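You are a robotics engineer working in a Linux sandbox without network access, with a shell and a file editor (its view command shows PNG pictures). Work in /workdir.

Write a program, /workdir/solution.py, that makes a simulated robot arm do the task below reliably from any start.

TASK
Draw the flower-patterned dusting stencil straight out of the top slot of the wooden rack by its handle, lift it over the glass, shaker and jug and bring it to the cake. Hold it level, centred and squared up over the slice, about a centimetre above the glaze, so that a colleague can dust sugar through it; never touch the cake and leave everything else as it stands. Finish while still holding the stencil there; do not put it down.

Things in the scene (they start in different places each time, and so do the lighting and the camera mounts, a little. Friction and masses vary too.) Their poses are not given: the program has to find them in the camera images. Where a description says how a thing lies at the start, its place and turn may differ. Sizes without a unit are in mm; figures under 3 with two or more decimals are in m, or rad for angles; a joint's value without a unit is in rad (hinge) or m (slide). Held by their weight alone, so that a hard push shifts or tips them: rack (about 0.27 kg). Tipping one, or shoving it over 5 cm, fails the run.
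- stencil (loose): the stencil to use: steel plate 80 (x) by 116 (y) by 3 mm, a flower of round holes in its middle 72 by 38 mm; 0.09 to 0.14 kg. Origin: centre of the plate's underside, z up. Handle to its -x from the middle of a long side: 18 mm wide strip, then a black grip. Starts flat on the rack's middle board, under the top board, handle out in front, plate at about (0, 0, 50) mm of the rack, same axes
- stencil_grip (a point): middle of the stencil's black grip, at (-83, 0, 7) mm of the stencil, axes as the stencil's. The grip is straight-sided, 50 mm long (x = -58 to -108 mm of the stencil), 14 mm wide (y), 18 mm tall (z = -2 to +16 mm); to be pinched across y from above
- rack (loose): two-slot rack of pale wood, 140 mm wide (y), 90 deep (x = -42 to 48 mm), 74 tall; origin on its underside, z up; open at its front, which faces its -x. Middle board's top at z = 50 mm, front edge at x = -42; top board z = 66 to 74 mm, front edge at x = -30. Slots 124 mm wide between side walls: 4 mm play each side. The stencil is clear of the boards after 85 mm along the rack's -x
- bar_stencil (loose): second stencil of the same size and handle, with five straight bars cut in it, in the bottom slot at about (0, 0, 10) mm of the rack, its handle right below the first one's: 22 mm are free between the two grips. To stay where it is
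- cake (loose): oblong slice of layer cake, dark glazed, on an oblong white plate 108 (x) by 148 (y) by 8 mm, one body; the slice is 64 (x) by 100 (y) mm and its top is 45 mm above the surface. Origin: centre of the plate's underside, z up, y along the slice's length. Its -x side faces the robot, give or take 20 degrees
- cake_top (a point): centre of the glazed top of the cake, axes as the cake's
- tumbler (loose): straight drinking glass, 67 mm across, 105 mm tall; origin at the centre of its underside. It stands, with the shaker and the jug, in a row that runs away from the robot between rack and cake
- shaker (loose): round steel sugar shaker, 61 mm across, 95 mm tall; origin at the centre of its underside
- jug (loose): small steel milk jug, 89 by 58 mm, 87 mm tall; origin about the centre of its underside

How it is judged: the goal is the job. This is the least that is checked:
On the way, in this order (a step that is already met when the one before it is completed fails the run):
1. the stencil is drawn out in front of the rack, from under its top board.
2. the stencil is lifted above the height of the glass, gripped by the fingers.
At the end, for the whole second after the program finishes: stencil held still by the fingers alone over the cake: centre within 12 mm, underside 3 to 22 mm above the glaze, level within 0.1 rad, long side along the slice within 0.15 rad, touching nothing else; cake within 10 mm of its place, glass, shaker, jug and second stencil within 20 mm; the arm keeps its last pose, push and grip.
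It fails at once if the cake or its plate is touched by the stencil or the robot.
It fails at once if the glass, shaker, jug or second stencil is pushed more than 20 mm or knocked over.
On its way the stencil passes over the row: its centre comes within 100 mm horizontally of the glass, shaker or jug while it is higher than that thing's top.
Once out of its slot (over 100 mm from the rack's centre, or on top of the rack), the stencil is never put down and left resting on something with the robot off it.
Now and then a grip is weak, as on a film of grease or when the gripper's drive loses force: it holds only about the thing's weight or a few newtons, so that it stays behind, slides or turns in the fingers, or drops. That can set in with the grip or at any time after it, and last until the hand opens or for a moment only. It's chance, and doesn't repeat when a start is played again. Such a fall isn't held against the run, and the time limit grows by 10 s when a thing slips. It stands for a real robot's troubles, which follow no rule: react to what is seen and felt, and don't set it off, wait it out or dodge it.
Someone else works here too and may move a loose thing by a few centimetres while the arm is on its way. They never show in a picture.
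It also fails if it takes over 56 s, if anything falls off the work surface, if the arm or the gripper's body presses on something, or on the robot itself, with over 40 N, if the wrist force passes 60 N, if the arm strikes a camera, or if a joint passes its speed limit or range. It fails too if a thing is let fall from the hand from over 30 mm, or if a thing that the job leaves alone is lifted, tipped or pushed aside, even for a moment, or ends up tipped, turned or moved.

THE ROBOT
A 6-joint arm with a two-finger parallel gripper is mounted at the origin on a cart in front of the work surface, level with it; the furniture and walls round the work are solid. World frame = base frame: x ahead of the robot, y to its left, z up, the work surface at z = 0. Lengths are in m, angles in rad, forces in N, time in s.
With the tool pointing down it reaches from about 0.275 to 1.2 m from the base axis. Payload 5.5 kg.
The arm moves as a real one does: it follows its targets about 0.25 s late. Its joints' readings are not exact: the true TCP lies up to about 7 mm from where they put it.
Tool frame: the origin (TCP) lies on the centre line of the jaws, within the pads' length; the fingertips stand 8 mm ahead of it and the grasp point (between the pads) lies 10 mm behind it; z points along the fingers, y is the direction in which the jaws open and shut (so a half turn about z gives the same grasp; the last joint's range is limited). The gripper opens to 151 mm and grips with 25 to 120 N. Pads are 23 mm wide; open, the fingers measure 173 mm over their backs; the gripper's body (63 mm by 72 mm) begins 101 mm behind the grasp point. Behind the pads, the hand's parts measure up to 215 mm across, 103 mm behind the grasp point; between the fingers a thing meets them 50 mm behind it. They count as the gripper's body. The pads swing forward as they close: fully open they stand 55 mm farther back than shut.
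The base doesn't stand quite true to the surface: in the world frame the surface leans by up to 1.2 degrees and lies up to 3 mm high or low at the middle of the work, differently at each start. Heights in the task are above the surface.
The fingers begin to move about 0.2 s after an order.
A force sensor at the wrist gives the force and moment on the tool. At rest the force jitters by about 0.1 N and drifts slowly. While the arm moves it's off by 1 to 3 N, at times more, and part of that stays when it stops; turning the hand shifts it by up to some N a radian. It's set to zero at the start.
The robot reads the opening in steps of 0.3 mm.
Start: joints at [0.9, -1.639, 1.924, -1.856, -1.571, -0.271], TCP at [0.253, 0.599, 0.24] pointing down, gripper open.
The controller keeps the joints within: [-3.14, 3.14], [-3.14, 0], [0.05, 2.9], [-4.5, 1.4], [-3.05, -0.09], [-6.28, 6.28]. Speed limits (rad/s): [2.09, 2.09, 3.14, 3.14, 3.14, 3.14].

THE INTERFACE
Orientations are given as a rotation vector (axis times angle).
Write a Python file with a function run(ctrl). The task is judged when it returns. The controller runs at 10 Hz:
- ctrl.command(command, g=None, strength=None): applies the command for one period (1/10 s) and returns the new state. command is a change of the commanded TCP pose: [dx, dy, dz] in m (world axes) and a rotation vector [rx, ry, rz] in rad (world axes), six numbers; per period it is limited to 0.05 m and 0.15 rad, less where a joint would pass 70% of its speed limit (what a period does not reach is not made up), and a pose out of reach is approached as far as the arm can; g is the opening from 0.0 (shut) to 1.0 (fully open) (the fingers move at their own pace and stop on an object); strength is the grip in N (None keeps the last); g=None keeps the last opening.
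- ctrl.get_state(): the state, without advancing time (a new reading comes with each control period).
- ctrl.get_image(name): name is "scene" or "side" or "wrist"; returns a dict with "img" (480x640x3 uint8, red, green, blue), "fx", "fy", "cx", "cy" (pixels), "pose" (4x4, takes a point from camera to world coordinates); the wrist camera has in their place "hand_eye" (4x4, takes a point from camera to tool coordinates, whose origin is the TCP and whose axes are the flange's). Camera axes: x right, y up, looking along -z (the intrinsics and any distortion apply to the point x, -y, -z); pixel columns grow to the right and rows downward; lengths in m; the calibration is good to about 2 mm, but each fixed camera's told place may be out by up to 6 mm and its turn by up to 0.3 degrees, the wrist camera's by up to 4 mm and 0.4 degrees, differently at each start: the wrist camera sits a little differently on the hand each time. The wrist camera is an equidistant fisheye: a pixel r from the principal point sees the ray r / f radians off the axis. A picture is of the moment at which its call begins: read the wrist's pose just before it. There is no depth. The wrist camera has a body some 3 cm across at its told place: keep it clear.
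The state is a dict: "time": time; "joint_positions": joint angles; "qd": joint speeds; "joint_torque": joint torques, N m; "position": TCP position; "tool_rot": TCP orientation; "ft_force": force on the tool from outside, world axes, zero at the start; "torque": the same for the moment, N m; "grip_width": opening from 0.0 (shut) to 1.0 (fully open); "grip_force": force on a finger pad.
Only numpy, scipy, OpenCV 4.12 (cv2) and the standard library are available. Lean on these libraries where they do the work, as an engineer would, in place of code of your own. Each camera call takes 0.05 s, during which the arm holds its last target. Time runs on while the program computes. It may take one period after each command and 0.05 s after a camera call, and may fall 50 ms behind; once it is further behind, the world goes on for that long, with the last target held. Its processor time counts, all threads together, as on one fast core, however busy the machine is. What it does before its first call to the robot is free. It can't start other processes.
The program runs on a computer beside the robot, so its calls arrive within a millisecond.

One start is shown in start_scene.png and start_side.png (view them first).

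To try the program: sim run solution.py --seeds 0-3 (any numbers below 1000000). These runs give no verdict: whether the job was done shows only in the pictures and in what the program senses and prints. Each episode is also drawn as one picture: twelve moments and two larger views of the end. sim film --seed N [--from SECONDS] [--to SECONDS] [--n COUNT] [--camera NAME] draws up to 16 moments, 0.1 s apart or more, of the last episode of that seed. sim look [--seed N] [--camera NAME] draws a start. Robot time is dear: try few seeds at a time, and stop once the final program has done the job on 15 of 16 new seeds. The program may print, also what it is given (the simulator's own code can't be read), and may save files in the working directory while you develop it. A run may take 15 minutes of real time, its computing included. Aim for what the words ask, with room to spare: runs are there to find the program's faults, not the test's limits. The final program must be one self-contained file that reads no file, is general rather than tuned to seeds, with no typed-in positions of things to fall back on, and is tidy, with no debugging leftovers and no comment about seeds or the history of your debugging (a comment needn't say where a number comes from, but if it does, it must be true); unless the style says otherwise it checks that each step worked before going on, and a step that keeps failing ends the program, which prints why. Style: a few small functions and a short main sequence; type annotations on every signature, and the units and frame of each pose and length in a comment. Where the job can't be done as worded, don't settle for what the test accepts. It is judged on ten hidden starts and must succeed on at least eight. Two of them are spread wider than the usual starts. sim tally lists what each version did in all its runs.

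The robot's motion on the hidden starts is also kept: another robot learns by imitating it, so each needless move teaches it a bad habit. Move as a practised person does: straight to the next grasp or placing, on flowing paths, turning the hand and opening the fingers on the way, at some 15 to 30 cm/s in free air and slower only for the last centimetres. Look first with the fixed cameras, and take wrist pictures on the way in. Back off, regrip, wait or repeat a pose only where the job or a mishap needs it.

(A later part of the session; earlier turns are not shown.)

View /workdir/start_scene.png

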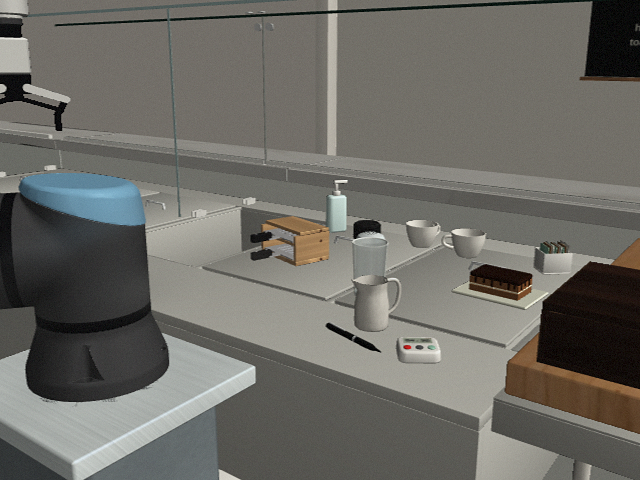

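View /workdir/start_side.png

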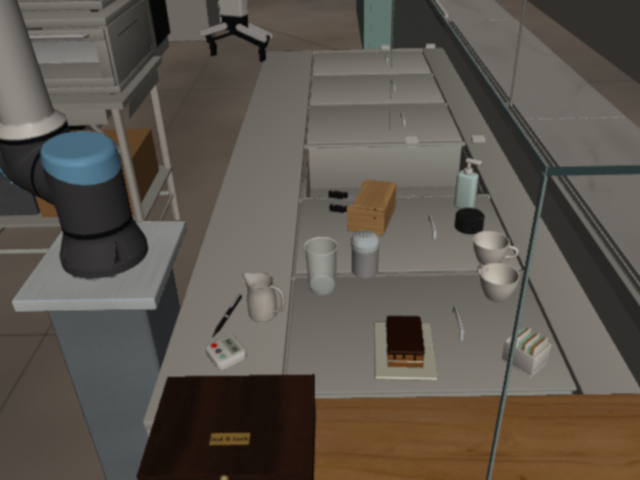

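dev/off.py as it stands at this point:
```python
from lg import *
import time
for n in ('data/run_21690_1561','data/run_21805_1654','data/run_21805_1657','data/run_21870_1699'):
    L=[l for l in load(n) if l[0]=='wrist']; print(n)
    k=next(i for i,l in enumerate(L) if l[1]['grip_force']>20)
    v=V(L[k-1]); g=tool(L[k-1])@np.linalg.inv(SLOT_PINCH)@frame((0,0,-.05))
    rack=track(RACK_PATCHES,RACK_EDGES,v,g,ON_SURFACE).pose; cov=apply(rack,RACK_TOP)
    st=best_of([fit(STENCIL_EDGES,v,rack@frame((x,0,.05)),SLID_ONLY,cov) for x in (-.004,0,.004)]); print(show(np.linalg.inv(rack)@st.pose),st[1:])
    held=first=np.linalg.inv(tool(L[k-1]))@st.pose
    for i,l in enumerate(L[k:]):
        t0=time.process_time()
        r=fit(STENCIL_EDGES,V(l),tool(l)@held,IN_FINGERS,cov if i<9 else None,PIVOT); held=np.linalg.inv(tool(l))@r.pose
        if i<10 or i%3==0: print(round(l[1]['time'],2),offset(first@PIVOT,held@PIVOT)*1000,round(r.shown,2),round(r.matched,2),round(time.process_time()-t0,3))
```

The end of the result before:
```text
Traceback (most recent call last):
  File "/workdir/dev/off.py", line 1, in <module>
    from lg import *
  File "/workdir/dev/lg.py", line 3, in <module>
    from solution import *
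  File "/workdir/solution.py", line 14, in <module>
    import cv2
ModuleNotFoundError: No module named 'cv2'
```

```bash
cd /workdir; OMP_NUM_THREADS=1 python3 dev/off.py
```

```text
data/run_21690_1561
[ 0.5  1.1 50.   0.   0.   0.7] (np.float64(0.30357142857142855), np.float64(0.27976190476190477))
5.1 [ 0.1   0.51 -0.09  0.35  5.21 -2.72] 0.3 0.28 0.005
5.25 [ 0.19  0.59 -0.21  0.57  8.56 -4.16] 0.32 0.28 0.006
5.4 [ 0.2   0.58 -0.31  0.75  6.2  -4.93] 0.35 0.31 0.007
5.55 [ 0.2   0.57 -0.37  0.99  2.59 -4.72] 0.47 0.42 0.006
5.7 [ 0.22  0.59 -0.45  1.37  0.36 -4.52] 0.68 0.61 0.006
5.85 [ 0.24  0.58 -0.5   1.78  0.78 -4.3 ] 0.8 0.7 0.006
6.0 [ 0.26  0.59 -0.54  2.23  0.36 -4.27] 0.84 0.77 0.005
6.15 [ 0.27  0.55 -0.57  2.87  0.03 -3.91] 1.0 0.93 0.006
6.3 [ 0.27  0.57 -0.63  3.24 -1.51 -4.05] 1.0 0.8 0.004
6.45 [ 0.32  0.61 -0.67  3.35 -0.32 -4.38] 1.0 0.92 0.004
6.9 [ 0.29  0.57 -0.69  4.55 -1.4  -3.87] 1.0 0.93 0.003
7.35 [ 0.28  0.56 -0.7   5.56 -0.91 -3.61] 1.0 0.92 0.003
7.8 [ 0.28  0.56 -0.71  6.23 -1.39 -3.9 ] 1.0 0.89 0.003
8.25 [ 0.26  0.56 -0.7   7.18 -1.45 -3.7 ] 1.0 0.73 0.003
8.7 [ 0.22  0.62 -0.66  7.11  0.69 -3.  ] 1.0 0.88 0.005
9.15 [ 0.23  0.59 -0.63  7.95 -0.24 -3.58] 1.0 0.9 0.004
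9.6 [ 0.17  0.58 -0.54  8.66  1.05 -3.35] 1.0 0.88 0.005
10.05 [ 0.2   0.65 -0.41  9.21 -0.97 -3.4 ] 1.0 0.89 0.003
10.5 [ 0.19  0.65 -0.42  9.56 -0.81 -3.48] 1.0 0.91 0.003
data/run_21805_1654
[-0.3  0.2 50.   0.   0.   0. ] (np.float64(0.30357142857142855), np.float64(0.27976190476190477))
5.07 [-0.01  0.55 -0.1   0.14 12.23 -0.08] 0.3 0.28 0.004
5.22 [-0.03  0.68 -0.13  0.14  9.23  0.57] 0.33 0.3 0.004
5.37 [-0.05  0.69 -0.13  0.21  4.1   0.63] 0.35 0.32 0.004
5.52 [-0.08  0.67 -0.11  0.23  3.56  0.57] 0.47 0.44 0.004
5.67 [-0.13  0.69 -0.05  0.12  2.65  0.14] 0.69 0.64 0.004
5.82 [-0.1   0.68 -0.03  0.01  4.8   0.14] 0.8 0.72 0.003
5.97 [-0.06  0.68 -0.06 -0.05  5.09  0.3 ] 0.84 0.76 0.004
6.12 [-0.06  0.66 -0.09 -0.06  4.13  0.65] 1.0 0.93 0.003
6.27 [ 0.01  0.71 -0.15 -0.07  5.03 -0.15] 1.0 0.9 0.004
6.42 [-0.02  0.69 -0.17  0.03  3.66  0.19] 1.0 0.78 0.003
6.87 [-0.05  0.66 -0.18  0.38  3.88  0.49] 1.0 0.93 0.003
7.32 [-0.07  0.66 -0.14  0.39  3.56  0.32] 1.0 0.93 0.003
7.77 [-0.07  0.66 -0.15  0.53  3.91  0.55] 1.0 0.8 0.003
8.22 [-0.11  0.78 -0.09  0.13  7.28 -1.75] 1.0 0.89 0.004
8.67 [-0.11  0.67 -0.03 -0.76  2.44  0.31] 1.0 0.92 0.004
9.12 [-0.09  0.69 -0.01 -0.    4.11  0.62] 1.0 0.92 0.004
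9.57 [-0.16  0.7   0.07  0.65  3.81  0.64] 1.0 0.92 0.003
10.02 [-0.12  0.77  0.1   1.08  2.05  0.44] 1.0 0.92 0.003
data/run_21805_1657
[-0.7  1.7 50.   0.   0.  -0. ] (np.float64(0.30357142857142855), np.float64(0.23214285714285715))
5.22 [ 0.56  0.51 -0.1   0.07  3.96  0.88] 0.3 0.28 0.004
5.37 [ 1.18  0.65  0.04  0.04 -5.55  0.65] 0.32 0.3 0.004
5.52 [  1.19   0.69   0.2   -0.04 -37.5    0.58] 0.35 0.33 0.004
5.67 [  1.15   0.69   0.37  -0.11 -43.8    1.09] 0.47 0.45 0.004
5.82 [  1.08   0.68   0.59  -0.31 -44.94   0.78] 0.68 0.64 0.004
5.97 [  1.12   0.67   0.75  -0.53 -37.9    0.73] 0.8 0.74 0.004
6.12 [  1.11   0.66   0.94  -0.69 -32.41   0.54] 0.84 0.81 0.004
6.27 [  1.1    0.7    1.09  -1.02 -31.39   0.18] 1.0 0.96 0.004
6.42 [  1.63   0.64   1.54  -1.38 -92.5   -0.01] 1.0 0.89 0.003
6.57 [  1.52   0.64   1.8   -1.55 -95.59   0.28] 1.0 0.8 0.003
7.02 [  1.4    0.63   2.48  -1.83 -84.71   0.17] 1.0 0.97 0.003
7.47 [  1.29   0.64   2.93  -2.01 -80.7    0.18] 1.0 0.98 0.003
7.92 [  1.2    0.62   3.25  -2.29 -77.03  -0.16] 1.0 0.98 0.003
8.37 [  1.12   0.59   3.5   -2.34 -75.28  -0.19] 1.0 0.96 0.003
8.82 [  1.09   0.68   3.64  -2.73 -73.06  -0.34] 1.0 0.96 0.003
9.27 [  1.12   0.66   3.74  -2.55 -73.26  -0.02] 1.0 0.97 0.003
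9.72 [  1.05   0.67   3.86  -2.45 -74.01  -0.16] 1.0 0.98 0.003
10.17 [  1.16   0.66   3.92  -2.19 -77.8    0.55] 1.0 0.96 0.003
10.62 [  1.13   0.73   3.94  -2.61 -75.33   0.21] 1.0 0.96 0.004
data/run_21870_1699
[-2.9 -1.9 50.  -0.   0.  -0.8] (np.float64(0.31547619047619047), np.float64(0.27976190476190477))
5.06 [ 0.47  0.48 -0.09  0.66 -1.85 -6.41] 0.31 0.27 0.004
5.21 [  0.55   0.53  -0.21   1.11  -0.19 -10.71] 0.33 0.29 0.005
5.36 [  0.55   0.57  -0.3    1.33  -3.75 -12.17] 0.37 0.34 0.005
5.51 [  0.59   0.56  -0.41   1.37  -6.85 -12.63] 0.49 0.45 0.005
5.66 [  0.57   0.57  -0.47   1.32  -9.22 -12.78] 0.7 0.65 0.005
5.81 [  0.58   0.59  -0.48   1.31  -9.01 -12.75] 0.82 0.75 0.005
5.96 [  0.59   0.6   -0.47   1.15  -7.13 -12.96] 0.85 0.78 0.005
6.11 [  0.67   0.58  -0.51   1.25  -3.26 -12.88] 1.0 0.93 0.005
6.26 [  0.64   0.59  -0.52   1.34  -5.61 -12.74] 1.0 0.93 0.005
6.41 [  0.68   0.6   -0.55   1.52  -4.05 -12.83] 1.0 0.92 0.004
6.86 [  0.63   0.56  -0.57   1.76  -8.27 -12.56] 1.0 0.93 0.004
7.31 [  0.62   0.55  -0.58   1.83  -8.64 -12.25] 1.0 0.96 0.003
7.76 [  0.61   0.59  -0.56   1.76  -9.   -12.65] 1.0 0.92 0.004
8.21 [  0.59   0.58  -0.56   2.21  -9.35 -12.6 ] 1.0 0.88 0.005
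8.66 [  0.53   0.58  -0.4    2.18  -5.13 -11.57] 1.0 0.89 0.004
9.11 [  0.56   0.62  -0.44   2.73  -5.65 -12.07] 1.0 0.9 0.004
9.56 [  0.59   0.66  -0.55   2.77  -7.71 -12.81] 1.0 0.93 0.004
10.01 [  0.71   0.71  -0.7    2.96  -6.22 -12.36] 1.0 0.92 0.003
10.46 [  0.56   0.63  -0.48   3.18  -5.78 -13.14] 1.0 0.85 0.005
```

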